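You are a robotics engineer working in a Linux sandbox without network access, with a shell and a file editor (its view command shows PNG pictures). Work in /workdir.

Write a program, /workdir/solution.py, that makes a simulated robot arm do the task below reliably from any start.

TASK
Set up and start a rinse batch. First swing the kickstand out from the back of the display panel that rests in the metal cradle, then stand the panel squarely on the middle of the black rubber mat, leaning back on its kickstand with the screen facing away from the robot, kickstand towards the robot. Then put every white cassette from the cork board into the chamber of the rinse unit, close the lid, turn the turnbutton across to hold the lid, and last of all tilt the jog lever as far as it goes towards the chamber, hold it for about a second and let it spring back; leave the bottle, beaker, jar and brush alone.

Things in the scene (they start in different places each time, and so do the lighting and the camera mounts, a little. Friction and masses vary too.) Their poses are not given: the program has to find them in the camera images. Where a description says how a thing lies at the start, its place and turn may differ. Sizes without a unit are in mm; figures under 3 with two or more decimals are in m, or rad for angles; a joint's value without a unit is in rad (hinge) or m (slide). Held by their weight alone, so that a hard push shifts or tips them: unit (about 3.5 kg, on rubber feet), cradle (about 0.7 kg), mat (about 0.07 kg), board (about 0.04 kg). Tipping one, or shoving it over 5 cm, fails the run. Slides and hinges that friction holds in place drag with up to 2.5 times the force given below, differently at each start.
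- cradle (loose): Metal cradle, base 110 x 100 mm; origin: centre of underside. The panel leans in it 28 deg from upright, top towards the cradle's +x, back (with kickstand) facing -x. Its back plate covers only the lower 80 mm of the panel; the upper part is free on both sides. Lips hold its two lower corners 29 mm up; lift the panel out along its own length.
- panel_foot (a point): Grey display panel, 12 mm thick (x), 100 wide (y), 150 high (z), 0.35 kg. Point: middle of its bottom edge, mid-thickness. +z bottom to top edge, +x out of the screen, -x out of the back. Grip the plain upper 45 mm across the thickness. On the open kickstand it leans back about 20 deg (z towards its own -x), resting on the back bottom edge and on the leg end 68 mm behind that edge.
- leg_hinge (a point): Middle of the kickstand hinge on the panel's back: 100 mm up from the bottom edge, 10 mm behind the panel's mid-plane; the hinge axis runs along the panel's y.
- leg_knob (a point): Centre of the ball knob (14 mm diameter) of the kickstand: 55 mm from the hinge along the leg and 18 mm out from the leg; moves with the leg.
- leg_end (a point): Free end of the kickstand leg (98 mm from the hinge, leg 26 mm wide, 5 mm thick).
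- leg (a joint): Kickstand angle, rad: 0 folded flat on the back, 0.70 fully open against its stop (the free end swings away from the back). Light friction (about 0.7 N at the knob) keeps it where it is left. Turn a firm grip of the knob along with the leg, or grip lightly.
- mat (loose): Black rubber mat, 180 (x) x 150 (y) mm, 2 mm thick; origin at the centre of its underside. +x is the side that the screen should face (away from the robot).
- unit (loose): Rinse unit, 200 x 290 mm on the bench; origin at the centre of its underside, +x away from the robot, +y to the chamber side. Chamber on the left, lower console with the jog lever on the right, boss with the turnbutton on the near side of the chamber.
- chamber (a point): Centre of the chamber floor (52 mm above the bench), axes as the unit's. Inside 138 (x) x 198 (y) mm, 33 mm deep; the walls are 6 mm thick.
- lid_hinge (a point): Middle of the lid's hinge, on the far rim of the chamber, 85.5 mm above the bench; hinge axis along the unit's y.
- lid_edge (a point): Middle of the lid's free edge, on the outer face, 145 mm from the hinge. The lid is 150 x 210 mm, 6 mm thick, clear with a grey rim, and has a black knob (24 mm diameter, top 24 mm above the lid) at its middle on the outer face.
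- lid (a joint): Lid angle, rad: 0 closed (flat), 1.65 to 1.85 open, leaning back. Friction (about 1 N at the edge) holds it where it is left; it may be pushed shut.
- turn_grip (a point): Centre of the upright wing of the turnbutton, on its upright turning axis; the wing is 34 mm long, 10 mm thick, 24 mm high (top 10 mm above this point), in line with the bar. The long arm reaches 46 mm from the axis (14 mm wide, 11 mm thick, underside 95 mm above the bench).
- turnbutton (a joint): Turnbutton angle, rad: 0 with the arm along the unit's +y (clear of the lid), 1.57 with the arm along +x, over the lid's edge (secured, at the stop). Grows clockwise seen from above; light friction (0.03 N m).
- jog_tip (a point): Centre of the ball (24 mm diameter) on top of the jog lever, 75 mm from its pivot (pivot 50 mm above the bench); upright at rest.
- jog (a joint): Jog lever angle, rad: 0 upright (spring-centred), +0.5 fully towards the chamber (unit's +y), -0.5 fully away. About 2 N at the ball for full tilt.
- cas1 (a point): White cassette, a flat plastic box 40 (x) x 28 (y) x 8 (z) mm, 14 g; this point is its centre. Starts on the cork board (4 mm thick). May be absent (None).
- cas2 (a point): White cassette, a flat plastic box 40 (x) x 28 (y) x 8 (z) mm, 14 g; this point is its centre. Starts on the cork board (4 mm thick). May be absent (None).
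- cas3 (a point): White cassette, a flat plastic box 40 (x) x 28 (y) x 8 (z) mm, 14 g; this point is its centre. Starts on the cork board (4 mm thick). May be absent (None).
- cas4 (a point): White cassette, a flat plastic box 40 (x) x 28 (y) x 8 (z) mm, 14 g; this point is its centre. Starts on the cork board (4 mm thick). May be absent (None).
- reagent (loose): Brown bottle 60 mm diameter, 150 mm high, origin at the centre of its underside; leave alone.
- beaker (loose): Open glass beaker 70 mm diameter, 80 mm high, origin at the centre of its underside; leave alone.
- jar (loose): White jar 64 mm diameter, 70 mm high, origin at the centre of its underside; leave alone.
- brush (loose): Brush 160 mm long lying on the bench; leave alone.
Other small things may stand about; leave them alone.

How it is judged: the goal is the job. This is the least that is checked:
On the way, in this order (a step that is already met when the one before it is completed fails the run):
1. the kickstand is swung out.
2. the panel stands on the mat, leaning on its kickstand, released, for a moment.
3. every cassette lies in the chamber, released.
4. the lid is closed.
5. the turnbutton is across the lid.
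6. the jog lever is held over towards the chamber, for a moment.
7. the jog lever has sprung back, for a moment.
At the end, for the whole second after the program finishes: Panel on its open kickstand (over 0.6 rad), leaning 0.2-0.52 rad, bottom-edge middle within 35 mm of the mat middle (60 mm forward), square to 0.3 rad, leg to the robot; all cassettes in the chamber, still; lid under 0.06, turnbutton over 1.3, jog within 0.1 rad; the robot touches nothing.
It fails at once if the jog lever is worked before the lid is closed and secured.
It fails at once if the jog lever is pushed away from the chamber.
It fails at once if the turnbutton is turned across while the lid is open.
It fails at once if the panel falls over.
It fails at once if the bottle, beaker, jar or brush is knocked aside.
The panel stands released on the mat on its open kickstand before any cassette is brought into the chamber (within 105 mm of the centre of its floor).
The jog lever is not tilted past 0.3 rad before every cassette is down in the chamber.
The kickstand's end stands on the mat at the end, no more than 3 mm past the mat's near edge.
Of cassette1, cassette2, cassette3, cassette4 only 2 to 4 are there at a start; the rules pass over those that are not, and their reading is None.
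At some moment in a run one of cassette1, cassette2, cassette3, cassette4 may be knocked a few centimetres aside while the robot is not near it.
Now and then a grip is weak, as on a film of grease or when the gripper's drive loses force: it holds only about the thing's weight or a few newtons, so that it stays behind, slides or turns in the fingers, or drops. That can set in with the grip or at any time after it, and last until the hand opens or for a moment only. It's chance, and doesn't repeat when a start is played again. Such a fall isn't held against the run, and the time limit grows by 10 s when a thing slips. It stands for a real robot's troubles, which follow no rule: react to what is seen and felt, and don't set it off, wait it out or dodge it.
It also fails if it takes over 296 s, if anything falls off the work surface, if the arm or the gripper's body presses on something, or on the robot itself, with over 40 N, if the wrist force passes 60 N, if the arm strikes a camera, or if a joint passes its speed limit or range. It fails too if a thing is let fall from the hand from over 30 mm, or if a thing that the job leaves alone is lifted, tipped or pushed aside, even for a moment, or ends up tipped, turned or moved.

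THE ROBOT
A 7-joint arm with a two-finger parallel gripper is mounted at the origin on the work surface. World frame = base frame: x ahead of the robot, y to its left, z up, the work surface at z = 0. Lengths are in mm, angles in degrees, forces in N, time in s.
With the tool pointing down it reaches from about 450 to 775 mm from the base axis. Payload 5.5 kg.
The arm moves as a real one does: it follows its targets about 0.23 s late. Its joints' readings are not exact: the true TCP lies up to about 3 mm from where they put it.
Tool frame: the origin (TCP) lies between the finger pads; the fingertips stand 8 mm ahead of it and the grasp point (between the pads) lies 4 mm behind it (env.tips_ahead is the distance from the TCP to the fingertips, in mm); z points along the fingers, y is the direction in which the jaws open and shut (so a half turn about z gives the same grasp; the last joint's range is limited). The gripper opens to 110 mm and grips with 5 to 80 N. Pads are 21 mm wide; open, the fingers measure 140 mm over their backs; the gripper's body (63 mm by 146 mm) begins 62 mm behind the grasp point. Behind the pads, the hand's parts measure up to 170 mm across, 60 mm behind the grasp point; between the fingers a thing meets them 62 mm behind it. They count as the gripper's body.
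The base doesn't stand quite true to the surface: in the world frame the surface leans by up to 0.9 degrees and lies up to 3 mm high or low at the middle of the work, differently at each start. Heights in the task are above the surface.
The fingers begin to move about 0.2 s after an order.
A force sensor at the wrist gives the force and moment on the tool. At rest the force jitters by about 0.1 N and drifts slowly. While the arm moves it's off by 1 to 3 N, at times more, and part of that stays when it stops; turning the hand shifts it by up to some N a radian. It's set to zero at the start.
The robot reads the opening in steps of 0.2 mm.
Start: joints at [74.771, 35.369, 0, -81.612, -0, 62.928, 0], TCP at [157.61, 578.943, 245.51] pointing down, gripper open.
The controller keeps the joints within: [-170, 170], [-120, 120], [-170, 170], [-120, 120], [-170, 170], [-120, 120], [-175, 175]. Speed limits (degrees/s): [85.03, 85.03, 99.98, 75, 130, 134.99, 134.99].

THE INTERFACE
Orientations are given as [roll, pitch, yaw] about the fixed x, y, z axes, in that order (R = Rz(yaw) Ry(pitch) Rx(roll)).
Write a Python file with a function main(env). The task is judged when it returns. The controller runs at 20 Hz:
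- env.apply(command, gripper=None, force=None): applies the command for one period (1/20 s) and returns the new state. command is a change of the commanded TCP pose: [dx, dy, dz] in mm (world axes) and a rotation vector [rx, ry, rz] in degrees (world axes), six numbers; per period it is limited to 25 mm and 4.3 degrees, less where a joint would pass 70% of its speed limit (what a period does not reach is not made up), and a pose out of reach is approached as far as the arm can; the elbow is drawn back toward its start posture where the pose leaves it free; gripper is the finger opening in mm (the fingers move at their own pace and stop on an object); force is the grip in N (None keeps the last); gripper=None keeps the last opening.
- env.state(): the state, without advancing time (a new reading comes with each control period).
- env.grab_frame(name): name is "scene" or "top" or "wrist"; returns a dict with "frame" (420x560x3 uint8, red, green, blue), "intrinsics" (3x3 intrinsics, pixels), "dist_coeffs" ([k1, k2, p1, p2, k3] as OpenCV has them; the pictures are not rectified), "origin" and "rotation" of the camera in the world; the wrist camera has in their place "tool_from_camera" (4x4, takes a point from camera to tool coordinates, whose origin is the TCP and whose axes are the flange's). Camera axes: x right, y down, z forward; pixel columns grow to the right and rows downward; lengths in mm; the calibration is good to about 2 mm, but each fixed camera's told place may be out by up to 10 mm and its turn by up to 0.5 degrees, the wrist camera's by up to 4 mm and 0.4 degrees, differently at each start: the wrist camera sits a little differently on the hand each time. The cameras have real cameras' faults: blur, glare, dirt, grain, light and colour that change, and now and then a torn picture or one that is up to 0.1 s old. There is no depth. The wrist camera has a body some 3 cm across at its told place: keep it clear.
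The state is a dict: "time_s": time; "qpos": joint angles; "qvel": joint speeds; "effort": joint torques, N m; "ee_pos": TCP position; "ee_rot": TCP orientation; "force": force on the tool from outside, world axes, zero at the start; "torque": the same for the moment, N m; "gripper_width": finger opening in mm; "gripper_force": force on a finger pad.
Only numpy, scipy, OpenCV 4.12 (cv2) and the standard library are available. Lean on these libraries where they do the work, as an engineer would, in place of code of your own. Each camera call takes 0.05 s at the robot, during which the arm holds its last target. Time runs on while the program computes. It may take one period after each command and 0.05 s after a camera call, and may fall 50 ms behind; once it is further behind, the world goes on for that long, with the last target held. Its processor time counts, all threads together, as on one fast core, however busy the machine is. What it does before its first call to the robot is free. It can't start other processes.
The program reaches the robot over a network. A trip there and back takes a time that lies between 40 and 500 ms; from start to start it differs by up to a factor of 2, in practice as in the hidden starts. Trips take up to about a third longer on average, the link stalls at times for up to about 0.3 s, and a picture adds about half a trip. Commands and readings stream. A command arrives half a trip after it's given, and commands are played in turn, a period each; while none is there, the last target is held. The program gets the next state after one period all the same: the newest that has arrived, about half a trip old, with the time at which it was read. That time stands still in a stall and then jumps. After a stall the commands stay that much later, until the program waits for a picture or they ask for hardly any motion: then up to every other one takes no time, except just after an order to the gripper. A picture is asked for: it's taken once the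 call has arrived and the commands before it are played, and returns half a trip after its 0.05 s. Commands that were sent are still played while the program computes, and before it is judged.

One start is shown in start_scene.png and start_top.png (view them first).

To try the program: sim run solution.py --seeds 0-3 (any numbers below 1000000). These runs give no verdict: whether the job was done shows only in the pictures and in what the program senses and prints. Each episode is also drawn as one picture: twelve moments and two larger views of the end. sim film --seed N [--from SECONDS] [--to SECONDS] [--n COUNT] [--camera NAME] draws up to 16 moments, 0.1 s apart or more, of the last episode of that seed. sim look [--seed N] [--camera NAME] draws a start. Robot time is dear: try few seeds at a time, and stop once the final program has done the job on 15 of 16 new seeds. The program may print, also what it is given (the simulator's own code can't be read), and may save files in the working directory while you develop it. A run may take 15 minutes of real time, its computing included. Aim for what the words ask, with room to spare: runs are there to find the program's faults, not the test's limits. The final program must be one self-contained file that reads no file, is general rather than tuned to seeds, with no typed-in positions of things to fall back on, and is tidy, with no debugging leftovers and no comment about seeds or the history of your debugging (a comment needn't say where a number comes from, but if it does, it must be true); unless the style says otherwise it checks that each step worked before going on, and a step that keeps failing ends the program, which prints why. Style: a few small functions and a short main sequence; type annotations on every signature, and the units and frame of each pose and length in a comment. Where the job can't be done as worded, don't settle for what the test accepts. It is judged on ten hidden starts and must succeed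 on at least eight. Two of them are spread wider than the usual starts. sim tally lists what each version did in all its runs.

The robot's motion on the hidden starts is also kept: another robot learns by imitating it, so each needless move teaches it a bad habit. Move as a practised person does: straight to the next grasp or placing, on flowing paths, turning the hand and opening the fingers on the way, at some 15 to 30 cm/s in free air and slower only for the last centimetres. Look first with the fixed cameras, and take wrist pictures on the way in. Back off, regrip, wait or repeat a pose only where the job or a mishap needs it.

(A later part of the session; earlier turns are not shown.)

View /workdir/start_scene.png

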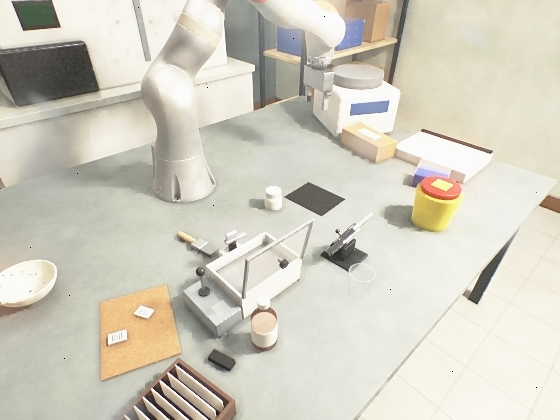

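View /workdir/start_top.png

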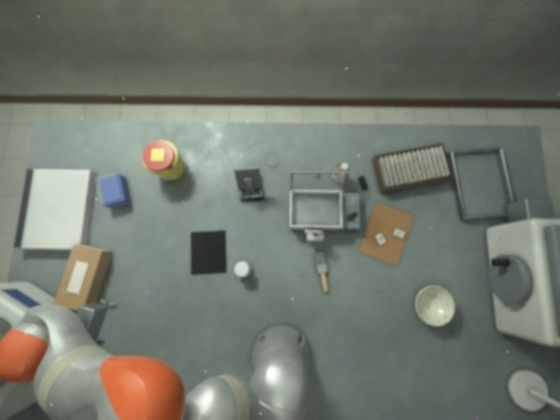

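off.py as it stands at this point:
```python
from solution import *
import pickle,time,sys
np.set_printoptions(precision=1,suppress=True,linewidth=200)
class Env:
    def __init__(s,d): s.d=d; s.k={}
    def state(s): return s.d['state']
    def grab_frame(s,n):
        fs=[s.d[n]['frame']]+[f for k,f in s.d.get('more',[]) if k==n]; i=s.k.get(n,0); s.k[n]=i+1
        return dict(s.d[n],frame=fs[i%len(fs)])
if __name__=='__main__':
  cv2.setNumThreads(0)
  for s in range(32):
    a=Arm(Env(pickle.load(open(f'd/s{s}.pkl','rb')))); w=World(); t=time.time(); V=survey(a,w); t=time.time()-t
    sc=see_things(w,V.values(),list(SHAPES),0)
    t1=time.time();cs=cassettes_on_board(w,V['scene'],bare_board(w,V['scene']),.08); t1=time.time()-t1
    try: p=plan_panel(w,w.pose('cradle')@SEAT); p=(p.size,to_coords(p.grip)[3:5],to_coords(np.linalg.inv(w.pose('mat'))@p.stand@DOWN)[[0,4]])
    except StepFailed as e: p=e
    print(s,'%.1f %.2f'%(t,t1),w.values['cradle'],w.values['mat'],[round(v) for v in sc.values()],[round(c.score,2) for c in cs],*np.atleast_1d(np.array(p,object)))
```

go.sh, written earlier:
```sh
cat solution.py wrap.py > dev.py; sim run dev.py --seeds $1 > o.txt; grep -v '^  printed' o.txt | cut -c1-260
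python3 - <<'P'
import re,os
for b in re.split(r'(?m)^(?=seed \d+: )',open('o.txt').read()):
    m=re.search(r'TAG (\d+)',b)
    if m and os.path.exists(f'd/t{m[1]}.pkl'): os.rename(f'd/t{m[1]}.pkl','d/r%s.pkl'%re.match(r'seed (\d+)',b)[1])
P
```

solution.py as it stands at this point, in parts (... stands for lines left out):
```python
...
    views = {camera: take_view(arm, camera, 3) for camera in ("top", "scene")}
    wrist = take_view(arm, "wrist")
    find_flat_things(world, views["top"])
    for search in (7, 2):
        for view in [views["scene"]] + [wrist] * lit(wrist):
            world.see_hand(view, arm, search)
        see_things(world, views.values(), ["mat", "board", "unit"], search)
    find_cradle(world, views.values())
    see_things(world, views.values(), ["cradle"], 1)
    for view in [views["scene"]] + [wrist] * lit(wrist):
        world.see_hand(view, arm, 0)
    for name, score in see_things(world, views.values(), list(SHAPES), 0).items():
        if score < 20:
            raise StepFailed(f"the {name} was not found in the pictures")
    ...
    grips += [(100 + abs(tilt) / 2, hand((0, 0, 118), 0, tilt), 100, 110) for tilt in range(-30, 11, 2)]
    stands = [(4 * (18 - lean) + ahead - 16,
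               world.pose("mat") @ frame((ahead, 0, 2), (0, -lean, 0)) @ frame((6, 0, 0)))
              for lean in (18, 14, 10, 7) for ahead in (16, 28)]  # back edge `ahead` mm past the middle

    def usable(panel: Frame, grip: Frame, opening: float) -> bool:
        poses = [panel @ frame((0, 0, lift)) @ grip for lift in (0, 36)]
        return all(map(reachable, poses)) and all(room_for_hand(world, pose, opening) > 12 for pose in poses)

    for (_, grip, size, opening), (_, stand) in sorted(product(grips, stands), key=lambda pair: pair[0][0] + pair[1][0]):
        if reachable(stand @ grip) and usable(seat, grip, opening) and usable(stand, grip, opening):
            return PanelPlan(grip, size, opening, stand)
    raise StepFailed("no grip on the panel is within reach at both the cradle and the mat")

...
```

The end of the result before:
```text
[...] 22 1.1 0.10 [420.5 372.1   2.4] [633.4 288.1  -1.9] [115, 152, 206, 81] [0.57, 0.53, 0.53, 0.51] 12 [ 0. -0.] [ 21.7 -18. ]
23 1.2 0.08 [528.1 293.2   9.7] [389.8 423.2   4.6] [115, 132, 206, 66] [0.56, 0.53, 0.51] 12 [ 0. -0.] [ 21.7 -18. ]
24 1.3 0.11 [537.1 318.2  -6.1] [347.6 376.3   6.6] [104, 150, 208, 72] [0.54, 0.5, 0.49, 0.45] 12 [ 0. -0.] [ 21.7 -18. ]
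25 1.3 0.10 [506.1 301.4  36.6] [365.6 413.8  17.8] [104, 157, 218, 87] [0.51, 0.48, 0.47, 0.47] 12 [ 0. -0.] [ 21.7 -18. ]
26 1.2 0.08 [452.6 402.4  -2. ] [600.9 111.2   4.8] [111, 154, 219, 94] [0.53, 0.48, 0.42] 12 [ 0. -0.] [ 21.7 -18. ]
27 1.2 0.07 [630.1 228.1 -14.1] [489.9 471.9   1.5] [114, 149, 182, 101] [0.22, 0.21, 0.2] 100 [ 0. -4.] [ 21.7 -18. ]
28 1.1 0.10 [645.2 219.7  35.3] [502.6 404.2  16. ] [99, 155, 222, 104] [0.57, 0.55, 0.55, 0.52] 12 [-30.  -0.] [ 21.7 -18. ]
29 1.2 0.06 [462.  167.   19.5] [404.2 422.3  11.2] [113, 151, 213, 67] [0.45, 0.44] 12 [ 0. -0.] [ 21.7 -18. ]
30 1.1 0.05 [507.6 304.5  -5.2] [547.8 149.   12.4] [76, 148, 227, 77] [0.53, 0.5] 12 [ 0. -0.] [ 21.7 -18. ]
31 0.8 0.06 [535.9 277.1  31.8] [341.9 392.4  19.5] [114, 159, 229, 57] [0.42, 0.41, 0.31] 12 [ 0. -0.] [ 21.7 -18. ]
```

```bash
cd /workdir; cat > off2.py <<'E'
from off import *
cv2.setNumThreads(0)
def overlay(w,view,items,size=320,pad=8):
    cam=w.camera(view); parts=[(p,cam@T) for s,T in items for p in s]
    P=np.vstack([at(T,p.points) for p,T in parts]); uv=project(view,P[P[:,2]>5]); lo=np.maximum(uv.min(0)-pad,0).astype(int); hi=np.minimum(uv.max(0)+pad,view.image.shape[1::-1]).astype(int)
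    L,_,_=render(view,parts,lo,hi-lo); im=view.image[lo[1]:hi[1],lo[0]:hi[0],::-1]; im=np.clip(im*200/max(np.percentile(im,90),20),0,255).astype('u1')
    k=size/max(hi-lo); im=cv2.resize(im,None,fx=k,fy=k,interpolation=cv2.INTER_CUBIC); L=cv2.resize(L.astype('u1'),im.shape[1::-1],interpolation=cv2.INTER_NEAREST_EXACT)
    e=(L!=np.roll(L,1,0))|(L!=np.roll(L,1,1)); im[e]=im[e]*.4+np.array([0,0,255])*.6
    o=np.zeros((size,size,3),'u1'); o[:im.shape[0],:im.shape[1]]=im[:size,:size]; return o
def sheet(ims,c,name='pics/z.png'):
    ims=ims+[ims[0]*0]*(-len(ims)%c); cv2.imwrite(name,np.vstack([np.hstack(ims[i:i+c]) for i in range(0,len(ims),c)]))
if __name__=='__main__':
  ims=[]
  for s in range(32):
    a=Arm(Env(pickle.load(open(f'd/s{s}.pkl','rb')))); w=World(); V=survey(a,w)
    print(s,*[w.values[k] for k in SPREAD],[round(m.score) for (i,n),(v,t,m) in w.sightings.items() if n=='hand'])
    ims.append(overlay(w,V['scene'],[(gripper_shape(110)+FLANGE,a.tool())],240))
  sheet(ims,8)
E
OMP_NUM_THREADS=1 python3 off2.py
```

View /workdir/pics/z.png

```text
0 [ 2.6  3.4 -2.2 -0.1  0.1 -0.1] [ 0.7  6.3  4.2 -0.4 -0.1 -0. ] [-1.7 -4.3  0.2 -0.  -0.1  0.2] [1.2 0.5 0. ] [36, 144]
1 [ 5.7 -4.6 -1.5  0.3  0.2  0.2] [ 3.  -5.2  3.3 -0.1  0.   0. ] [0. 0. 0. 0. 0. 0.] [-2.1  0.2  0.6] [35]
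2 [-1.   3.4  4.  -0.2  0.  -0.1] [-0.4  2.3 -2.  -0.1  0.   0.1] [-1.6 -4.8 -1.5 -0.1 -0.1 -0.2] [ 0.7  0.5 -0.5] [29, 200]
3 [-2.1  0.7  3.   0.  -0.1 -0.1] [ 0.2 -0.7 -2.4  0.2  0.   0.3] [-4.4 -3.8 -1.7 -0.   0.1  0.1] [ 0.4 -0.1 -0.7] [32, 87]
4 [ 0.9 -0.7 -2.   0.1  0.1 -0. ] [ 2.6  4.2  3.4 -0.3  0.2 -0. ] [-2.6  1.  -0.5  0.3  0.1  0.2] [0.2 0.  0.5] [28, 162]
5 [-0.2 -2.  -5.4  0.   0.1 -0.2] [ 0.9 -0.5  2.4 -0.   0.3  0. ] [0. 0. 0. 0. 0. 0.] [0.3 0.7 0.1] [31]
6 [ 0.2 -0.7  1.6  0.2 -0.2  0.2] [ 2.8 -0.3  1.  -0.1 -0.   0.2] [-1.9 -2.   1.6  0.3 -0.1  0. ] [0.9 0.4 0.6] [38, 152]
7 [-0.2  0.7 -0.9 -0.  -0.1  0.3] [ 2.1  3.4  2.2 -0.2 -0.2 -0. ] [ 1.4 -2.8 -0.7 -0.1 -0.2  0.1] [1.1 0.4 0. ] [29, 107]
8 [-0.  -0.   2.1  0.1 -0.2 -0.1] [-1.5 -5.8 -2.4  0.3 -0.1  0.1] [ 0.6 -3.  -0.3  0.  -0.2 -0.3] [-0.  -0.2  0.5] [31, 141]
9 [ 2.   4.2  1.5 -0.1  0.   0. ] [ 2.4  1.4 -1.8 -0.3  0.   0. ] [-0.2 -3.5 -1.8  0.  -0.3  0.2] [-0.4  0.   0.6] [28, 101]
10 [-0.8 -0.2 -3.8  0.   0.1 -0.1] [-5.6  2.5  2.6 -0.1 -0.2 -0.1] [ 1.6 -4.3 -2.8 -0.2 -0.   0.1] [0.7 0.7 0.2] [32, 233]
11 [ 0.7 -4.8  1.2  0.3  0.   0.1] [ 5.3 -0.7 -0.1 -0.1  0.3  0.2] [-1.3 -4.7 -2.5 -0.1 -0.3 -0.1] [-2.5 -0.5  0.1] [42, 216]
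12 [ 2.9  0.5 -0.1  0.   0.1 -0.1] [-0.7 -3.  -0.2  0.3 -0.1  0. ] [0. 0. 0. 0. 0. 0.] [-0.9 -0.4 -0.4] [38]
13 [ 1.6  5.6 -0.7 -0.3  0.3 -0. ] [ 0.4  0.8 -2.1  0.1  0.  -0.2] [-2.9 -2.7  1.1 -0.1 -0.  -0.1] [0.2 0.2 0.2] [26, 150]
14 [ 3.1 -0.8  2.5  0.   0.1  0.2] [ 3.7  0.3  0.7 -0.3 -0.1  0.1] [-2.1 -4.  -0.3 -0.1  0.1  0.1] [-2.  -0.2 -0.2] [31, 175]
15 [ 4.5  0.8 -0.3  0.1  0.1  0.1] [ 1.5 -2.9  0.7 -0.1 -0.2  0.2] [-0.3 -2.9 -1.1  0.   0.4 -0.2] [-1.4  0.6  0.3] [33, 106]
16 [-2.9 -3.8  1.5  0.1 -0.3  0. ] [-1.4 -2.8 -1.8 -0.  -0.2  0.1] [ 0.4 -2.9 -0.1  0.6 -0.3 -0.2] [-1.1 -0.3  0.1] [28, 123]
17 [ 2.6 -4.5 -0.4  0.3  0.2 -0.1] [-0.1 -2.3  3.5  0.   0.   0.2] [0. 0. 0. 0. 0. 0.] [-0.8  0.6 -0.2] [38]
18 [ 2.9  2.2 -2.4 -0.1  0.1  0.1] [-0.1 -1.7  0.4  0.1 -0.4  0. ] [0. 0. 0. 0. 0. 0.] [-0.2  0.5 -0.1] [42]
19 [ 3.3  2.7 -2.9 -0.2  0.1  0.1] [ 4.8  1.7  2.3 -0.2  0.2 -0. ] [0. 0. 0. 0. 0. 0.] [ 0.8  0.5 -0.1] [36]
20 [-0.3 -0.5  0.5 -0.  -0.2  0.3] [ 1.4 -1.7 -0.8  0.1 -0.2  0. ] [0. 0. 0. 0. 0. 0.] [-0.  -0.6 -0.2] [43]
21 [ 4.4  3.4  0.8 -0.1  0.2 -0.1] [ 2.4  3.1  3.5 -0.2  0.1  0. ] [0. 0. 0. 0. 0. 0.] [ 0.8 -0.1  0.5] [25]
22 [-0.8 -0.6  4.5 -0.  -0.1  0. ] [-0.4 -0.6 -1.6 -0.2  0.1 -0.1] [0. 0. 0. 0. 0. 0.] [-0.4 -0.3  0.6] [23]
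23 [-6.6 -7.6  2.7  0.5 -0.3  0.1] [ 8.2  4.2 -1.4 -0.3  0.6  0.4] [-1.3 -3.2  2.2  0.2 -0.  -0.1] [-1.5 -0.5 -0.2] [21, 153]
24 [ 3.3 -0.7 -1.6  0.1  0.1  0. ] [ 3.1 -3.3  2.3  0.2  0.   0.1] [ 1.7  1.3 -0.5 -0.1  0.1  0.1] [ 0.5  0.4 -0.2] [33, 194]
25 [ 0.9 -4.  -3.4  0.2 -0.1  0.5] [ 4.7 -2.5  2.1  0.1 -0.1 -0.1] [ 0.9 -4.3 -0.3 -0.2  0.2  0.1] [-0.6 -0.2  0.4] [26, 198]
26 [ 0.  -4.5  1.7  0.3  0.1 -0.1] [-2.6 -1.7 -0.3 -0.1  0.   0.2] [-0.1 -5.3 -0.7 -0.  -0.  -0.2] [-2.2  0.   0.2] [40, 165]
27 [-2.3  1.3  0.9 -0.  -0.2  0.1] [-0.3 -1.3 -1.1  0.2 -0.2  0.1] [-2.9 -1.8 -1.8 -0.2 -0.2 -0.1] [ 1.9  0.5 -0.2] [30, 218]
28 [3.7 1.3 0.3 0.  0.1 0.2] [ 0.5  1.1  2.1 -0.1 -0.3 -0. ] [ 0.6 -0.7 -1.4 -0.3  0.1 -0.1] [-0.5 -0.2 -0.2] [34, 175]
29 [ 0.8 -3.1 -5.   0.2  0.1  0.2] [-0.6  0.2  4.8  0.3 -0.1 -0.3] [-1.8 -3.7  0.8  0.2  0.1  0.2] [ 0.5 -0.7  0. ] [22, 129]
30 [-0.3 -3.  -3.5  0.2 -0.1  0.1] [-5.3 -1.5  2.9  0.3 -0.4 -0.1] [-1.9 -4.4 -2.3 -0.3  0.2 -0.1] [-0.4 -0.6 -0.1] [29, 214]
31 [ 2.   6.2  3.6 -0.2  0.1 -0. ] [ 5.3  4.4  0.6 -0.   0.1  0.2] [0. 0. 0. 0. 0. 0.] [ 1.9  0.3 -0.5] [39]
```

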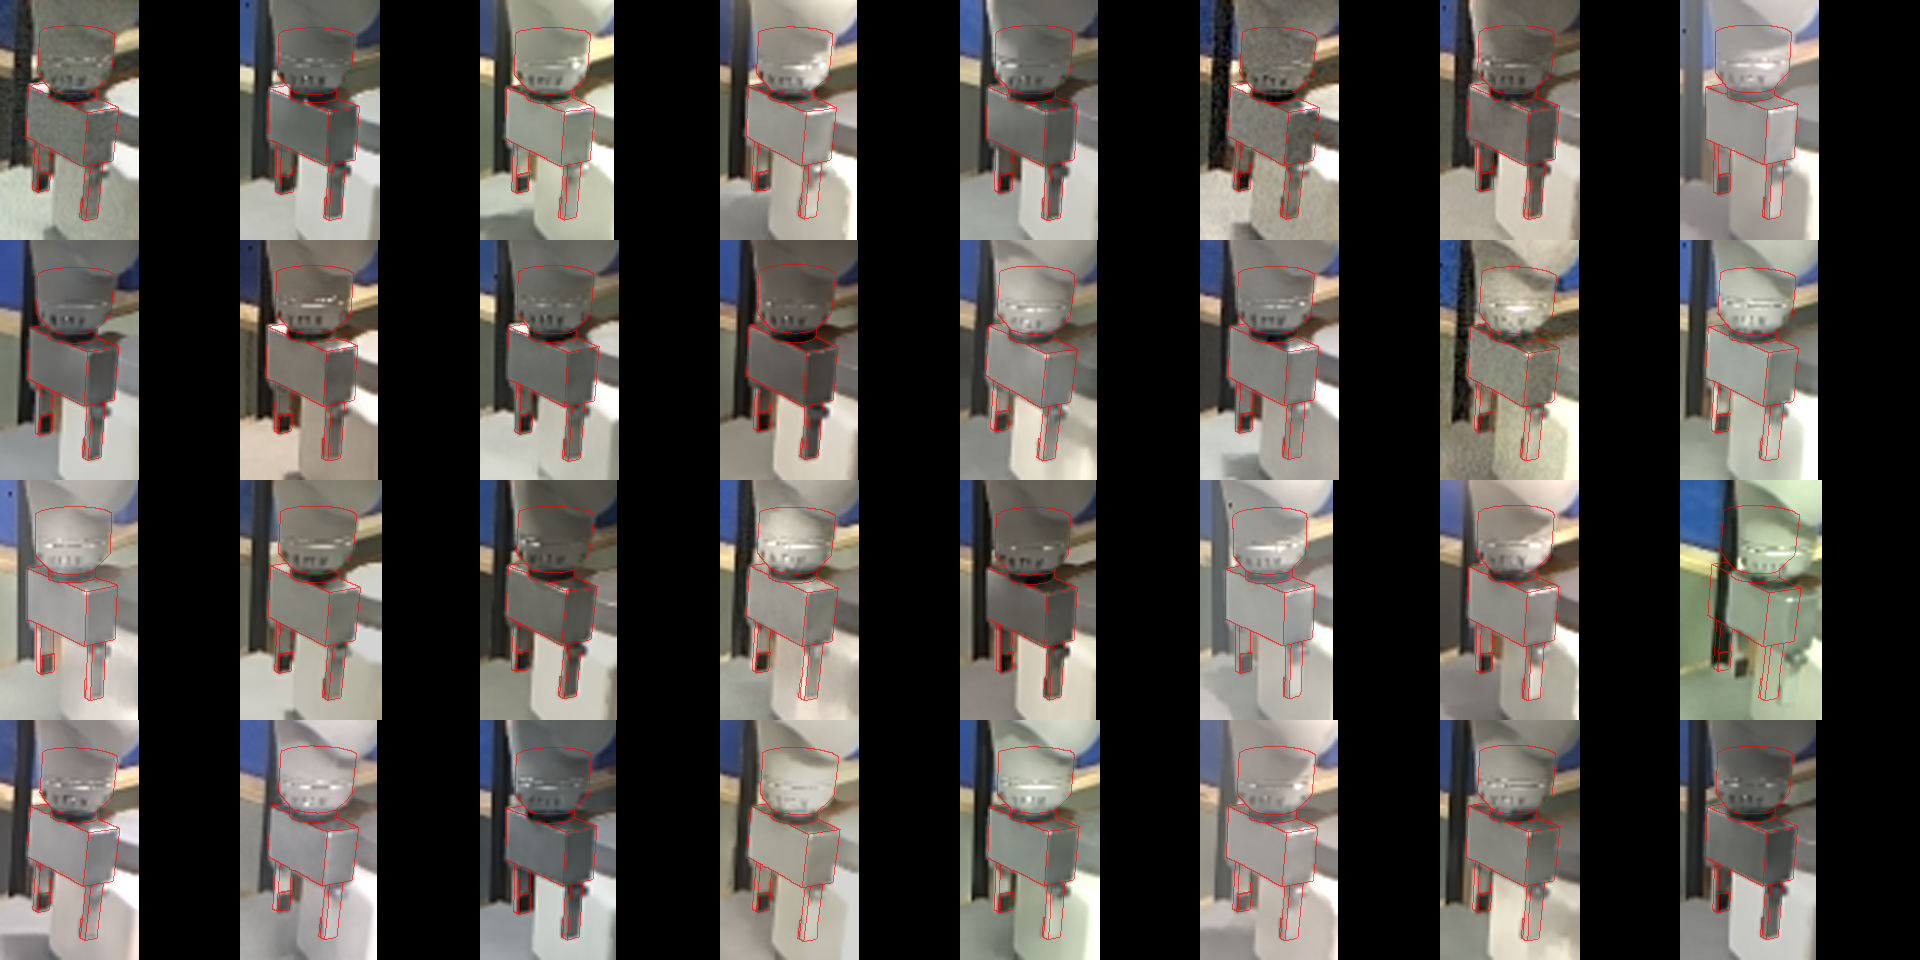

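```bash
cd /workdir; python3 - <<'E'
s=open('solution.py').read()
old=s[s.index("    for search in (7, 2):\n        for view in"):s.index("    for name, score in see_things")]
new='''    for search in (7, 2):
        see_things(world, views.values(), ["mat", "board", "unit"], search)
    find_cradle(world, views.values())
    for search in (4, 1):
        world.see_hand(views["scene"], arm, search)
        if lit(wrist):
            world.see_hand(wrist, arm, 2 * search - 1)
        see_things(world, views.values(), ["cradle"], search // 2)
'''
s=s.replace(old,new)
s=s.replace("for lean in (18, 14, 10, 7) for ahead in (16, 28)]","for lean in (18, 14, 10, 6) for ahead in (16, 28, 38)]")
s=s.replace('''    def usable(panel: Frame, grip: Frame, opening: float) -> bool:
        poses = [panel @ frame((0, 0, lift)) @ grip for lift in (0, 36)]
        return all(map(reachable, poses)) and all(room_for_hand(world, pose, opening) > 12 for pose in poses)

''','')
s=s.replace('''        if reachable(stand @ grip) and usable(seat, grip, opening) and usable(stand, grip, opening):
''','''        poses = stand @ grip, seat @ grip, seat @ frame((0, 0, 36)) @ grip
        if all(map(reachable, poses)) and all(room_for_hand(world, pose, opening) > 12 for pose in poses):
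''')
open('solution.py','w').write(s)
E
OMP_NUM_THREADS=1 python3 off.py | sed -n '3p;8p;11p;13p;24p;25p'; OMP_NUM_THREADS=1 python3 off2.py | awk '{print $1,$(NF-1),$NF}' | tr '\n' ' '; bash go.sh 6
```

```text
2 1.3 0.06 [557.2 173.  -24.3] [341.2 267.2   0.4] [131, 145, 254, 67] [0.57, 0.56, 0.52] 12 [-20.  -0.] [ 21.7 -18. ]
7 1.4 0.09 [557.4 283.7  42.3] [323.4 304.6   3.6] [141, 151, 212, 78] [0.58, 0.58, 0.57, 0.54] 12 [-20.  -0.] [ 21.7 -18. ]
10 1.2 0.09 [662.1 211.5  13.2] [453.2 303.2   4.7] [105, 168, 194, 80] [0.55, 0.54, 0.53, 0.51] 100 [  0. -14.] [ 21.8 -14. ]
12 1.3 0.08 [552.9 346.8  27.6] [344.2 285.    9.6] [118, 144, 217, 84] [0.38, 0.37, 0.33] 100 [ 0. -4.] [34. -6.]
23 1.3 0.08 [509.  282.5  10.1] [369.7 409.5   4.9] [112, 140, 201, 65] [0.55, 0.53, 0.51] 12 [ 0. -0.] [ 21.7 -18. ]
24 1.3 0.10 [537.5 318.6  -6. ] [347.7 377.1   6.6] [105, 149, 211, 72] [0.54, 0.5, 0.48, 0.45] 12 [ 0. -0.] [ 21.7 -18. ]
0 [36, 106] 1 0.6] [35] 2 [28, 151] 3 [31, 116] 4 [27, 156] 5 0.1] [35] 6 [37, 124] 7 [28, 127] 8 [30, 127] 9 [27, 90] 10 [32, 140] 11 [41, 177] 12 -0.4] [38] 13 [26, 132] 14 [29, 138] 15 [33, 111] 16 [27, 125] 17 -0.1] [38] 18 -0.2] [42] 19 -0.2] [36] 20 -0.2] [42] 21 0.5] [24] 22 0.6] [26] 23 [26, 105] 24 [34, 175] 25 [25, 120] 26 [40, 110] 27 [30, 226] 28 [33, 171] 29 [21, 107] 30 [31, 135] 31 -0.6] [39] seed 6: ran (78.55 s, 2.63 s of it while the program computed)
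  peaks (forces smoothed over 0.04 s; joint_speed as a share of its limit): {'wrist_N': 18.45, 'joint_speed': 0.55}
    survey 0.0-0.0 {'bench': [1.2, 0.4, 0.6], 'mat': [654.6, 275.1, 16.6], 'unit': [583.1, 54.7, -1.4], 'cradle': [462.0, 305.6, -1.3]}
    look_closer 4.2-4.7 {'bench': [1.2, 0.3, 0.1], 'mat': [655.8, 273.7, 16.5], 'unit': [584.7, 53.2, -1.4], 'cradle': [463.7, 304.5, -1.9]}
    centre_grip 6.5-7.3 (array([0., 0., 0.]), 13.216000000000001)
    open_kickstand 0.0-9.0 
    plan_panel 9.0-9.0 (12, array([490.6, 303. , 130. ,   1.2,  28.1,  88.2]), array([641.9, 269. , 118.3,   5.4, -17.1, 106.4]))
    centre_grip 11.9-12.9 (array([0., 0., 0.]), 12.544)
    lift_panel 9.0-15.8 True
    stand_panel 9.0-18.5 
    look_closer 22.6-23.4 {'bench': [1.2, 0.2, 0.2], 'mat': [656.3, 272.5, 16.4], 'unit': [584.7, 51.4, -1.5], 'cradle': [463.7, 304.3, -1.9]}
    look_closer 28.5-29.0 {'bench': [1.5, 0.1, 0.2], 'mat': [656.2, 272.2, 16.4], 'unit': [584.8, 51.2, -1.5], 'cradle': [463.9, 304.2, -1.9]}
      touch 30.6-34.6 5.7
    take_cassette 29.0-35.4 (True, array([ 467.5, -278.7,    4. ]), 0.56, np.float64(28.0), 27.8, np.float64(0.3))
    deliver 35.4-39.4 True
    take_cassette 42.7-44.6 (True, array([ 370.8, -371.7,  108. ]), 0.52, np.float64(28.0), 27.8, np.float64(0.0))
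    deliver 44.6-45.9 False
    take_cassette 50.9-52.7 (True, array([ 368.9, -372.2,  108. ]), 0.53, np.float64(28.0), 27.8, np.float64(0.0))
    deliver 52.7-56.6 True
    find_stray 56.6-58.7 [Cassette(spot=array([ 376.9, -222.7,   48. ]), support=0, score=0.2780831456184387)]
      touch 62.4-65.7 5.3
    take_cassette 61.6-66.3 (True, array([ 376.9, -222.7,   48. ]), 0.28, np.float64(28.0), 27.8, np.float64(0.7))
    deliver 66.3-69.7 True
      touch 73.7-76.5 3.7
    close_lid 69.7-76.5 {'bench': [1.6, 0.1, 0.3], 'mat': [656.1, 272.2, 16.4], 'unit': [584.7, 51.1, -1.5], 'cradle': [463.7, 304.1, -1.9]}
    Stopped: the fingers ran into the turnbutton.
    TAG 391174 wrist 100.0
seed 6 drawn, picture: /workdir/pics/film_50_6.png
1 run
```

View /workdir/pics/film_50_6.png

```bash
cd /workdir; cat > tr.py <<'E'
import pickle,sys,numpy as np
np.set_printoptions(precision=1,suppress=True,linewidth=200,sign=' ')
L=pickle.load(open(f'd/r{sys.argv[1]}.pkl','rb')); a,b=map(float,sys.argv[2:4]); k=int(sys.argv[4]) if len(sys.argv)>4 else 1
p=L['pics'][0][2]['ee_pos'].copy()
for i,(c,g,f,s) in enumerate(L['steps']):
    p=p+c[:3]
    if a<=s['time_s']<=b and i%k==0: print('%.2f'%s['time_s'],p,s['ee_pos']-p,'F',s['force'],'T',(s['torque']*100).round(),'g',round(g),f,round(s['gripper_width'],1),round(s['gripper_force'],1))
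E
python3 tr.py 6 5.5 9.2 2; echo; python3 tr.py 6 11.7 18.6 3; echo;  python3 tr.py 6 44 46 2; echo; python3 tr.py 6 76 79 2; sim film --seed 6 --from 20 --to 29 --n 8 --camera scene
```

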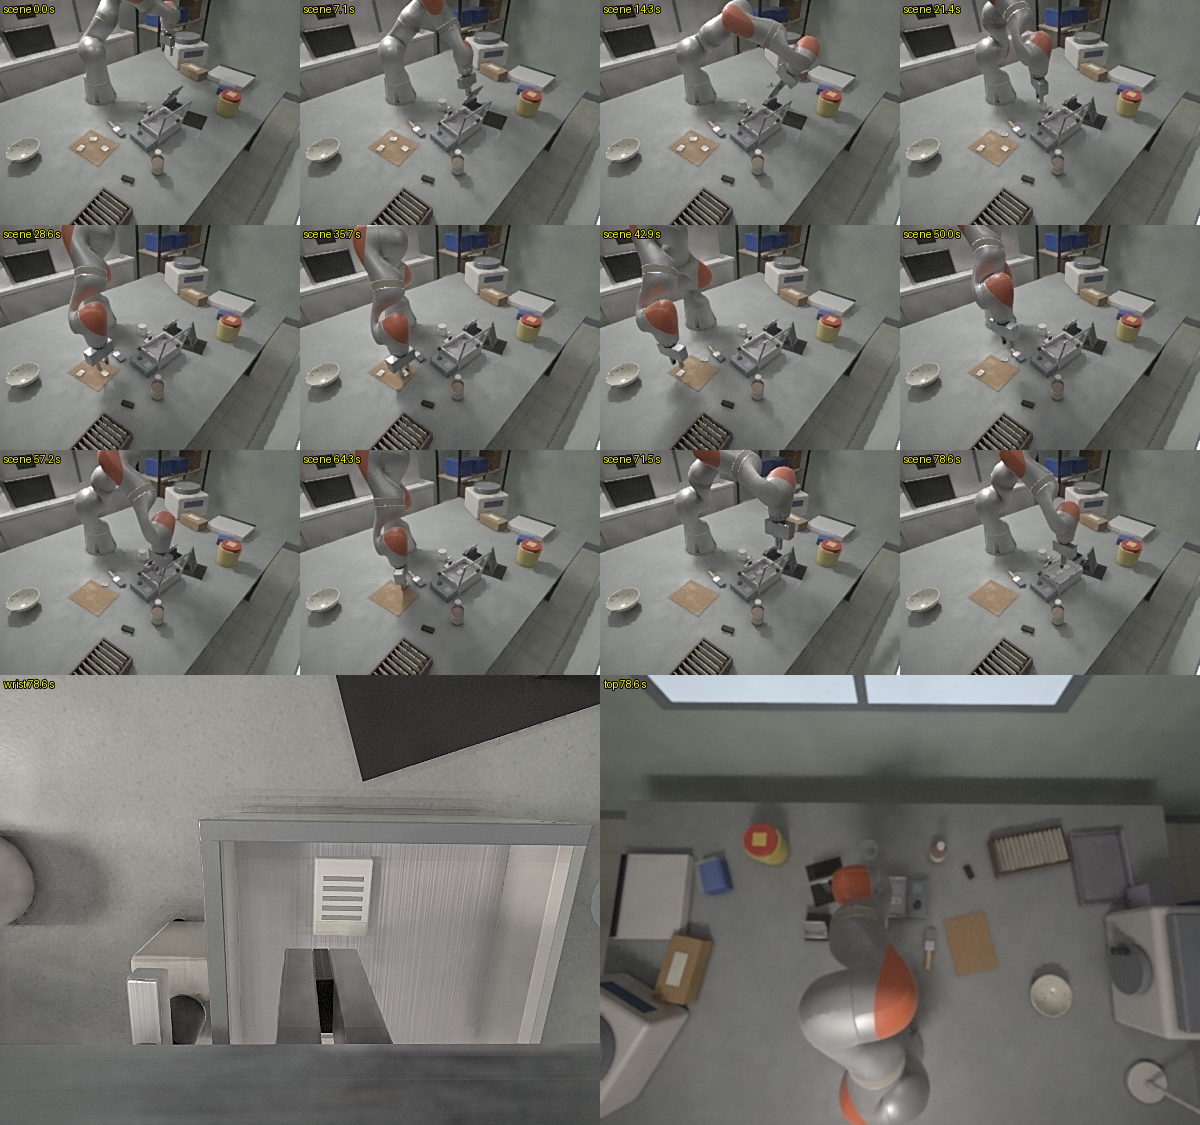

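```text
5.52 [ 401.3  306.3  121.1] [-4.8  0.2 13. ] F [ 0.3 -0.8  1.1] T [-1. 35. -4.] g 44 10.0 43.9 0.0
5.62 [ 405.1  306.2  110.8] [-7.6  0.4 20.6] F [ 0.4 -0.4  1.6] T [-1. 34. -4.] g 44 10.0 43.9 0.0
5.72 [ 409.   306.   100.6] [-9.4  0.5 25.3] F [ 0.1 -0.5  1.5] T [ 0. 34. -3.] g 44 10.0 43.9 0.0
5.81 [ 413.   305.8   91.4] [-10.6   0.6  27.4] F [-0.4 -0.8  1.3] T [-0. 36. -4.] g 44 10.0 43.9 0.0
5.92 [ 415.6  305.7   88. ] [-9.5  0.5 20.9] F [ 0.3 -0.7  0.3] T [-1. 36. -3.] g 44 10.0 43.9 0.0
6.02 [ 417.8  305.7   86. ] [-8.1  0.4 14.2] F [-0.  -1.2 -0.4] T [ 0. 36. -2.] g 44 10.0 43.9 0.0
6.12 [ 420.2  305.6   84.3] [-7.4  0.3  9.6] F [-0.  -1.1  0.2] T [ 0. 35. -3.] g 44 10.0 43.9 0.0
6.22 [ 422.8  305.5   82.7] [-7.3  0.2  6.9] F [ 0.1 -0.6  0.6] T [ 0. 36. -3.] g 44 10.0 43.9 0.0
6.32 [ 425.4  305.4   81.2] [-7.3  0.2  5.5] F [ 0.4 -0.4  0.1] T [-0. 36. -3.] g 44 10.0 43.9 0.0
6.42 [ 427.   305.4   80.3] [-6.4  0.2  4.3] F [ 0.2 -0.5  0.4] T [-1. 36. -3.] g 44 10.0 43.9 0.0
6.52 [ 427.4  305.4   80. ] [-4.3  0.1  2.8] F [ 0.2 -0.7 -0. ] T [-0. 36. -3.] g 40 6 43.9 0.0
6.62 [ 427.4  305.4   80. ] [-2.3  0.1  1.5] F [ 0.6 -1.1 -0.1] T [-1. 35. -3.] g 32 6 43.9 0.0
6.72 [ 427.4  305.4   80. ] [-1.1  0.   0.7] F [ 0.5 -0.7  0.2] T [-1. 35. -3.] g 24 6 43.9 0.0
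6.82 [ 427.4  305.4   80. ] [-0.5 -0.   0.3] F [ 0.6 -0.8  0.3] T [-1. 36. -3.] g 16 6 38.8 0.0
6.92 [ 427.4  305.4   80. ] [-0.2 -0.   0.1] F [ 0.4 -0.8  0.3] T [ 0. 36. -3.] g 8 6 31.1 0.0
7.01 [ 427.4  305.4   80. ] [-0.1 -0.   0.1] F [ 0.3 -0.7  0.3] T [-0. 36. -3.] g 0 6 23.7 0.0
7.12 [ 427.4  305.4   80. ] [ 0. -0.  0.] F [ 0.4 -0.5  0.2] T [-0. 35. -3.] g 0 6 15.2 0.0
7.21 [ 427.4  305.4   80. ] [ 0.  -0.1  0. ] F [ 0.5 -1.5  0.7] T [-13.  29.  -7.] g 0 6 13.2 6.0
7.31 [ 426.7  305.4   80.8] [ 0.7 -0.1 -0.8] F [ 0.5 -1.4  0.9] T [-14.  31.  -6.] g 0 6 13.2 6.0
7.42 [ 424.   305.5   84.3] [ 3.3 -0.2 -4.3] F [ 1.1 -1.2 -0.1] T [-12.  26.  -6.] g 0 6 13.2 6.0
7.52 [ 421.6  305.5   88.1] [ 5.3 -0.2 -7.4] F [ 0.6 -1.1 -1.4] T [-0. 42. -4.] g 0 6 13.2 6.0
7.61 [ 419.4  305.6   92. ] [ 6.1 -0.3 -9.7] F [-0.  -0.9 -1.6] T [ 3. 51. -2.] g 0 6 13.2 6.0
7.71 [ 417.5  305.6   96.1] [  6.   -0.2 -10.9] F [ 0.3 -0.4 -1.1] T [ 1. 47. -3.] g 0 6 13.2 6.0
7.82 [ 415.9  305.7  100.3] [  5.3  -0.2 -11.4] F [ 0.3 -1.1 -1.3] T [-5. 48. -5.] g 0 6 13.2 6.0
7.91 [ 414.7  305.7  104.7] [  4.8  -0.1 -12.2] F [ 0.2 -0.9 -1. ] T [-0. 46. -3.] g 0 6 13.2 6.0
8.01 [ 413.9  305.7  109. ] [  3.8  -0.1 -12.6] F [ 0.3 -0.8 -1.5] T [ 3. 48. -3.] g 0 6 13.2 6.0
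8.11 [ 413.5  305.7  111.6] [  2.7  -0.1 -11. ] F [-0.  -0.7 -0.9] T [ 4. 49. -2.] g 0 6 13.2 6.0
8.22 [ 413.2  305.7  114.1] [ 1.7  0.  -9.1] F [ 0.2 -0.6 -0.9] T [ 4. 48. -3.] g 0 6 13.2 6.0
8.32 [ 413.1  305.7  115.9] [ 1.1  0.  -7.4] F [ 0.5 -0.6 -0.7] T [ 6. 43. -1.] g 0 6 13.2 6.0
8.42 [ 413.1  305.7  116. ] [ 0.6 -0.  -4.6] F [ 0.7 -0.1 -0.8] T [ 7. 37. -1.] g 0 6 13.2 6.0
8.52 [ 413.1  305.7  116. ] [ 0.4 -0.  -2.4] F [ 1.3 -0.4 -0.4] T [ 3. 26. -2.] g 0 6 13.2 6.0
8.62 [ 413.1  305.7  116. ] [ 0.2 -0.  -1.1] F [ 1.6 -0.7 -0.6] T [ 1. 21. -2.] g 0 6 13.2 6.0
8.72 [ 413.1  305.7  116. ] [ 0.2  0.  -0.5] F [ 1.5 -0.6 -0.6] T [ 2. 22. -2.] g 0 6 13.2 6.0
8.82 [ 413.1  305.7  116. ] [ 0.1 -0.  -0.2] F [ 1.5 -0.6 -0.7] T [ 3. 21. -2.] g 44 6 13.2 6.0
8.92 [ 413.1  305.7  116. ] [ 0.1 -0.  -0.1] F [ 1.6 -0.5 -0.8] T [ 3. 21. -2.] g 44 6 13.2 6.0
9.02 [ 413.1  305.7  116. ] [ 0.1 -0.  -0. ] F [ 0.5 -0.5  0.4] T [-1. 36. -4.] g 44 6 17.9 0.0
9.12 [ 413.1  305.7  120.1] [ 0.  -0.  -4.1] F [ 0.5 -0.7  0.1] T [-0. 36. -3.] g 44 6 39.9 0.0

11.72 [ 493.5  302.9  135.5] [14.5 -0.5 27.6] F [ 0.7  0.2  0.3] T [ -1. -70.   0.] g 56 6 56.0 0.0
11.86 [ 490.6  303.   130. ] [12.  -0.4 22.4] F [ 0.2 -0.1  0.4] T [ -2. -70.   1.] g 56 6 56.0 0.0
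12.02 [ 490.6  303.   130. ] [ 6.4 -0.2 11.8] F [-0.8 -0.2  0.2] T [ -1. -69.   0.] g 44 8 56.0 0.0
12.16 [ 490.6  303.   130. ] [ 2.5 -0.1  4.7] F [-0.6  0.2 -0.4] T [ -2. -70.   1.] g 32 8 56.0 0.0
12.22 [ 490.6  303.   130. ] [ 1.6 -0.   2.8] F [-0.6  0.2 -0.1] T [ -2. -70.   1.] g 20 8 56.0 0.0
12.47 [ 490.6  303.   130. ] [ 0.2 -0.   0.4] F [-0.3  0.   0.3] T [ -1. -69.   1.] g 8 8 39.6 0.0
12.62 [ 490.6  303.   130. ] [ 0.1 -0.   0.1] F [-0.3 -0.3  0.4] T [ -2. -69.   1.] g 0 8 28.7 0.0
12.77 [ 490.6  303.   130. ] [ 0. -0.  0.] F [-0.4 -0.2  0.3] T [ -2. -69.   1.] g 0 8 17.2 0.0
12.92 [ 490.6  303.   130. ] [-0.1 -0.   0.2] F [-2.4 -0.2  6.5] T [-7. 42.  1.] g 0 8 12.5 8.1
13.07 [ 490.6  303.   130. ] [-0.2 -0.   0.2] F [-2.4 -0.3  6.3] T [-7. 42.  1.] g 0 60 12.5 8.1
13.20 [ 492.4  302.9  133.4] [-2.2  0.1 -3. ] F [-4.5 -0.1 13. ] T [-11. 177.   2.] g 0 60 11.9 59.5
13.37 [ 497.3  302.7  142.6] [ -7.1   0.3 -12.2] F [-4.6 -0.1 12.6] T [-10. 174.   2.] g 0 60 11.9 59.5
13.52 [ 502.3  302.5  151.9] [-11.    0.4 -20.4] F [-2.   0.5 -4.4] T [ -2. -81.   1.] g 0 60 11.9 59.5
13.67 [ 507.2  302.3  161.1] [-12.9   0.5 -24.1] F [-1.7 -0.1 -3.8] T [ -2. -78.   1.] g 0 60 11.9 59.5
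13.81 [ 514.3  302.   174.4] [-15.8   0.7 -29.7] F [-1.  -0.1 -3. ] T [ -1. -84.   2.] g 0 60 11.9 59.5
13.97 [ 519.5  301.8  190.9] [-15.8   0.6 -36.8] F [-1.2 -0.1 -4.3] T [ -2. -97.   3.] g 0 60 11.9 59.5
14.12 [ 519.9  301.8  219.1] [-10.4   0.5 -54.1] F [-1.   0.2 -3. ] T [  -3. -111.    1.] g 0 60 11.9 59.5
14.26 [ 525.9  300.1  241.9] [-10.8   1.9 -63.7] F [ 0.  -0.3 -4.1] T [  -3. -118.   -0.] g 0 60 11.9 59.5
14.41 [ 543.2  295.5  246. ] [-24.7   6.4 -47. ] F [-2.1  0.7 -4.2] T [  -2. -112.    0.] g 0 60 11.9 59.5
14.57 [ 562.7  290.3  245.5] [-40.   10.9 -21.3] F [-0.4  0.1 -2.5] T [ -1. -96.  -0.] g 0 60 11.9 59.5
14.59 [ 582.3  285.   244.9] [-58.3  15.8 -17.6] F [-0.2  0.5 -1.8] T [ -3. -93.  -0.] g 0 60 11.9 59.5
14.87 [ 601.8  279.8  244.4] [-52.5  14.3  -1.9] F [-0.9 -0.5 -3.3] T [ -7. -70.   0.] g 0 60 11.9 59.5
15.02 [ 621.3  274.5  243.2] [-56.6  15.4   0.5] F [-1.5  0.1 -2.7] T [ -8. -44.   0.] g 0 60 11.9 59.5
15.17 [ 634.8  270.2  229.6] [-53.   15.1  13.8] F [-0.6  0.8 -3.3] T [-11. -19.   1.] g 0 60 11.9 59.5
15.31 [ 638.1  268.2  207.6] [-38.4  12.3  35.1] F [-0.9 -0.8 -3.2] T [-14.   5.   0.] g 0 60 11.9 59.5
15.46 [ 636.4  267.3  183.8] [-18.2   7.8  55.3] F [-1.3 -0.2 -2.3] T [-17.  26.   1.] g 0 60 11.9 59.5
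15.60 [ 634.3  266.6  160. ] [-4.   4.7 68. ] F [ 0.5  0.  -3.4] T [-19.  44.   0.] g 0 60 11.9 59.5
15.76 [ 633.2  266.3  147.9] [  2.5   2.6  60.4] F [-0.2 -0.5 -3.3] T [-19.  59.   0.] g 0 60 11.9 59.5
15.92 [ 633.6  266.4  145.2] [  2.3   1.2  39.7] F [-0.5  0.2 -3.8] T [-19.  66.   1.] g 0 9 11.9 59.5
16.07 [ 635.1  266.9  140.4] [-0.6 -0.1 23.6] F [-1.8  0.6 -6.1] T [-36. 116.  -2.] g 0 9 12.1 8.7
16.22 [ 636.6  267.4  135.4] [-3.1 -1.  16.6] F [-0.7 -0.2 -3.4] T [-20.  73.   1.] g 0 9 11.9 9.0
16.37 [ 638.1  267.8  130.4] [-4.3 -1.3 15.4] F [-0.5 -0.1 -3.4] T [-20.  70.   1.] g 0 9 11.9 9.0
16.52 [ 639.4  268.2  126.3] [-4.4 -1.4 14.4] F [-0.3  0.2 -3.1] T [-20.  69.   1.] g 0 9 11.9 9.0
16.67 [ 640.1  268.5  124.1] [-3.7 -1.2 11.6] F [ 0.1 -0.2 -3.3] T [-19.  68.  -0.] g 0 9 11.9 9.0
16.82 [ 640.7  268.6  122.1] [-2.9 -0.9  8.7] F [-0.3  0.2 -3.6] T [-20.  69.   1.] g 0 9 11.9 9.0
16.97 [ 641.3  268.8  120.1] [-2.4 -0.8  6.9] F [-0.5 -0.2 -3.3] T [-19.  68.   0.] g 0 9 11.9 9.0
17.05 [ 641.9  269.   118.2] [-2.5 -0.8  7.3] F [-0.6 -0.3 -3.5] T [-20.  69.   1.] g 0 9 11.9 9.0
17.25 [ 642.6  269.2  116.2] [-2.1 -0.7  6.3] F [-0.5  0.3 -3.3] T [-20.  69.   1.] g 0 9 11.9 9.0
17.41 [ 643.2  269.4  114.2] [-2.1 -0.7  6.1] F [-0.4  0.6 -3.6] T [-19.  69.   1.] g 0 9 11.9 9.0
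17.57 [ 643.8  269.6  112.2] [-2.1 -0.7  6. ] F [-0.1  0.2 -3.6] T [-19.  68.   1.] g 0 9 11.9 9.0
17.71 [ 644.4  269.8  110.2] [-2.1 -0.7  6.1] F [-0.2  0.2 -3.7] T [-19.  68.   1.] g 0 9 11.9 9.0
17.86 [ 645.   270.   108.3] [-2.  -0.7  6.1] F [-5.4 -3.5 13.3] T [-54.  80. -11.] g 0 9 11.9 9.0
18.01 [ 643.   269.3  114.4] [ 1.   0.3 -1.3] F [-6.4 -3.1 16.7] T [-48.  78.  -7.] g 66 9 12.1 9.0
18.17 [ 643.   269.3  114.4] [ 1.6  0.5 -3.4] F [-6.4 -3.  16.4] T [-40.  81.  -5.] g 66 9 12.1 9.0
18.32 [ 643.   269.3  114.4] [ 0.9  0.3 -3.1] F [-1.4 -0.2 -3.8] T [-20.  79.   1.] g 66 9 11.9 9.0
18.47 [ 643.   269.3  114.4] [ 0.4  0.1 -1.1] F [-0.3  0.4  0.3] T [-12.  44.   1.] g 66 9 23.5 0.0

44.01 [ 370.9 -371.7   16. ] [ 0.1 -0.   9.9] F [-0.3 -0.   0.3] T [-0. -1.  0.] g 33 20 41.0 0.0
44.10 [ 370.9 -371.7   16. ] [ 0.  -0.1  6.7] F [-0.3  0.2  0.3] T [ 0. -0. -0.] g 25 20 41.0 0.0
44.21 [ 370.9 -371.7   16. ] [-0.  -0.   3.3] F [-0.3 -0.1 -0.2] T [ 0.  0.  0.] g 0 20 41.0 0.0
44.31 [ 370.9 -371.7   16. ] [ 0.   0.   1.5] F [-0.5  0.2 -0.4] T [-1. -0. -0.] g 0 20 40.5 0.0
44.41 [ 370.9 -371.7   16. ] [ 0.   0.   0.7] F [-0.4  0.1 -0.1] T [-0. -1.  0.] g 0 20 34.0 0.0
44.50 [ 370.9 -371.7   16. ] [-0.  -0.   0.3] F [-1.1  1.   4.7] T [16. 13. -0.] g 0 20 27.8 20.0
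44.60 [ 370.9 -371.7   16. ] [ 0.  -0.1  0.3] F [-2.4  2.1 10.6] T [39. 40. -0.] g 0 20 27.8 20.0
44.71 [ 370.9 -371.7   20.1] [ 0.  -0.  -3.8] F [-2.9  2.6 13.1] T [ 49.  50.   0.] g 0 20 27.8 20.0
44.81 [ 370.9 -371.7   32.1] [  0.   -0.  -15.8] F [-3.   2.8 13.9] T [53. 54. -0.] g 0 20 27.8 20.0
44.90 [ 370.9 -371.7   52.1] [  0.    0.  -35.7] F [-1.6  1.3  4.3] T [ 21.  21.   1.] g 0 20 27.8 20.0
45.00 [ 370.8 -371.7   60.2] [ -0.    0.  -42.4] F [-0.6  0.2 -1.3] T [ 0. -1. -0.] g 0 20 28.0 2.0
45.11 [ 370.8 -371.7   50.6] [ -0.    0.1 -26.5] F [-0.3 -0.3 -1.7] T [-0. -1. -0.] g 0 20 27.6 20.0
45.21 [ 370.8 -371.7   40.9] [ 0.1 -0.1 -4.7] F [-0.9 -0.4 -0.4] T [ 2.  0. -0.] g 0 20 27.6 20.0
45.31 [ 370.8 -371.7   31.3] [ 0.3 -0.4 16.9] F [-0.3  0.1  2.1] T [-1. -2.  1.] g 0 20 27.6 20.0
45.40 [ 370.8 -371.7   21.6] [ 0.3 -0.4 29.3] F [-0.4  0.   1.2] T [-0. -1. -0.] g 0 20 27.6 20.0
45.50 [ 370.8 -371.6   16.8] [ 0.2 -0.2 30.7] F [-0.1  0.6  0.7] T [ 0.  1. -0.] g 38 20 27.6 20.0
45.61 [ 370.8 -371.6   16.8] [ 0.2 -0.2 23.3] F [-0.3  0.7  0.4] T [-0. -1. -0.] g 38 20 27.6 20.0
45.71 [ 370.8 -371.6   16.8] [ 0.1 -0.1 14.9] F [-0.3  1.   0. ] T [ 0. -1. -0.] g 38 20 27.6 20.0
45.80 [ 370.8 -371.6   16.8] [ 0.1 -0.   8. ] F [-0.8  0.1 -0.3] T [-1.  0.  0.] g 38 20 27.6 20.0
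45.91 [ 370.8 -371.6   16.8] [ 0.   0.   3.5] F [-0.3  0.2 -0.3] T [-1. -1. -0.] g 38 20 34.3 0.0
46.00 [ 370.8 -371.6   20.9] [ 0.   0.  -2.4] F [-0.6  0.4 -0.3] T [ 1. -1.  0.] g 38 20 37.2 0.0

76.08 [ 558.8   96.6  101.7] [ 0.   0.   0.6] F [-0.8  0.5  1. ] T [ 4. 11. -0.] g 0 20 0.4 0.5
76.17 [ 558.8   96.6  101.5] [-0.   0.   0.6] F [-1.1  0.4  1.3] T [ 4. 13. -1.] g 0 20 0.4 0.6
76.28 [ 558.8   96.6  101.3] [-0.  -0.   0.6] F [-1.   0.4  1.1] T [ 4. 15. -0.] g 0 20 0.4 0.6
76.37 [ 558.8   96.6  101.1] [-0.1 -0.   0.6] F [-1.   0.5  1.1] T [  5.  17.   0.] g 0 20 0.4 0.6
76.47 [ 558.8   96.6  100.9] [-0.  -0.   0.6] F [-2.   0.5  5.1] T [  5.  41.   1.] g 0 20 0.4 2.6
76.56 [ 558.7   96.7  103.1] [ 0.1 -0.  -1.6] F [-3.1  0.2  8.9] T [  4.  65.   1.] g 0 20 0.4 4.5
76.67 [ 558.7   96.6  110.6] [ 0.  -0.  -9.2] F [-3.3 -0.   9.4] T [  0.  70.   1.] g 0 20 0.4 4.8
76.78 [ 558.8   96.6  126.5] [ -0.   -0.1 -24.2] F [-0.4  0.4 -0.8] T [ 1. -1. -0.] g 0 20 0.4 0.0
76.88 [ 558.5   96.5  131.8] [  0.1   0.1 -25.1] F [-0.   0.2 -1.4] T [ 1. -1. -0.] g 0 20 0.4 0.0
76.97 [ 558.6   96.5  122.6] [ 0.2  0.1 -6.1] F [ 0.1  0.1  0.3] T [ 1. -1. -1.] g 0 20 0.4 0.0
77.08 [ 558.6   96.6  113.3] [ 0.3 -0.  10.7] F [-0.2  0.2  2. ] T [ 1. -1. -0.] g 0 20 0.4 0.0
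77.17 [ 558.7   96.6  104. ] [ 0.2 -0.1 20. ] F [-0.3  0.1  1. ] T [ 0. -1.  0.] g 0 20 0.4 0.0
picture: /workdir/pics/part_0_6.png
```

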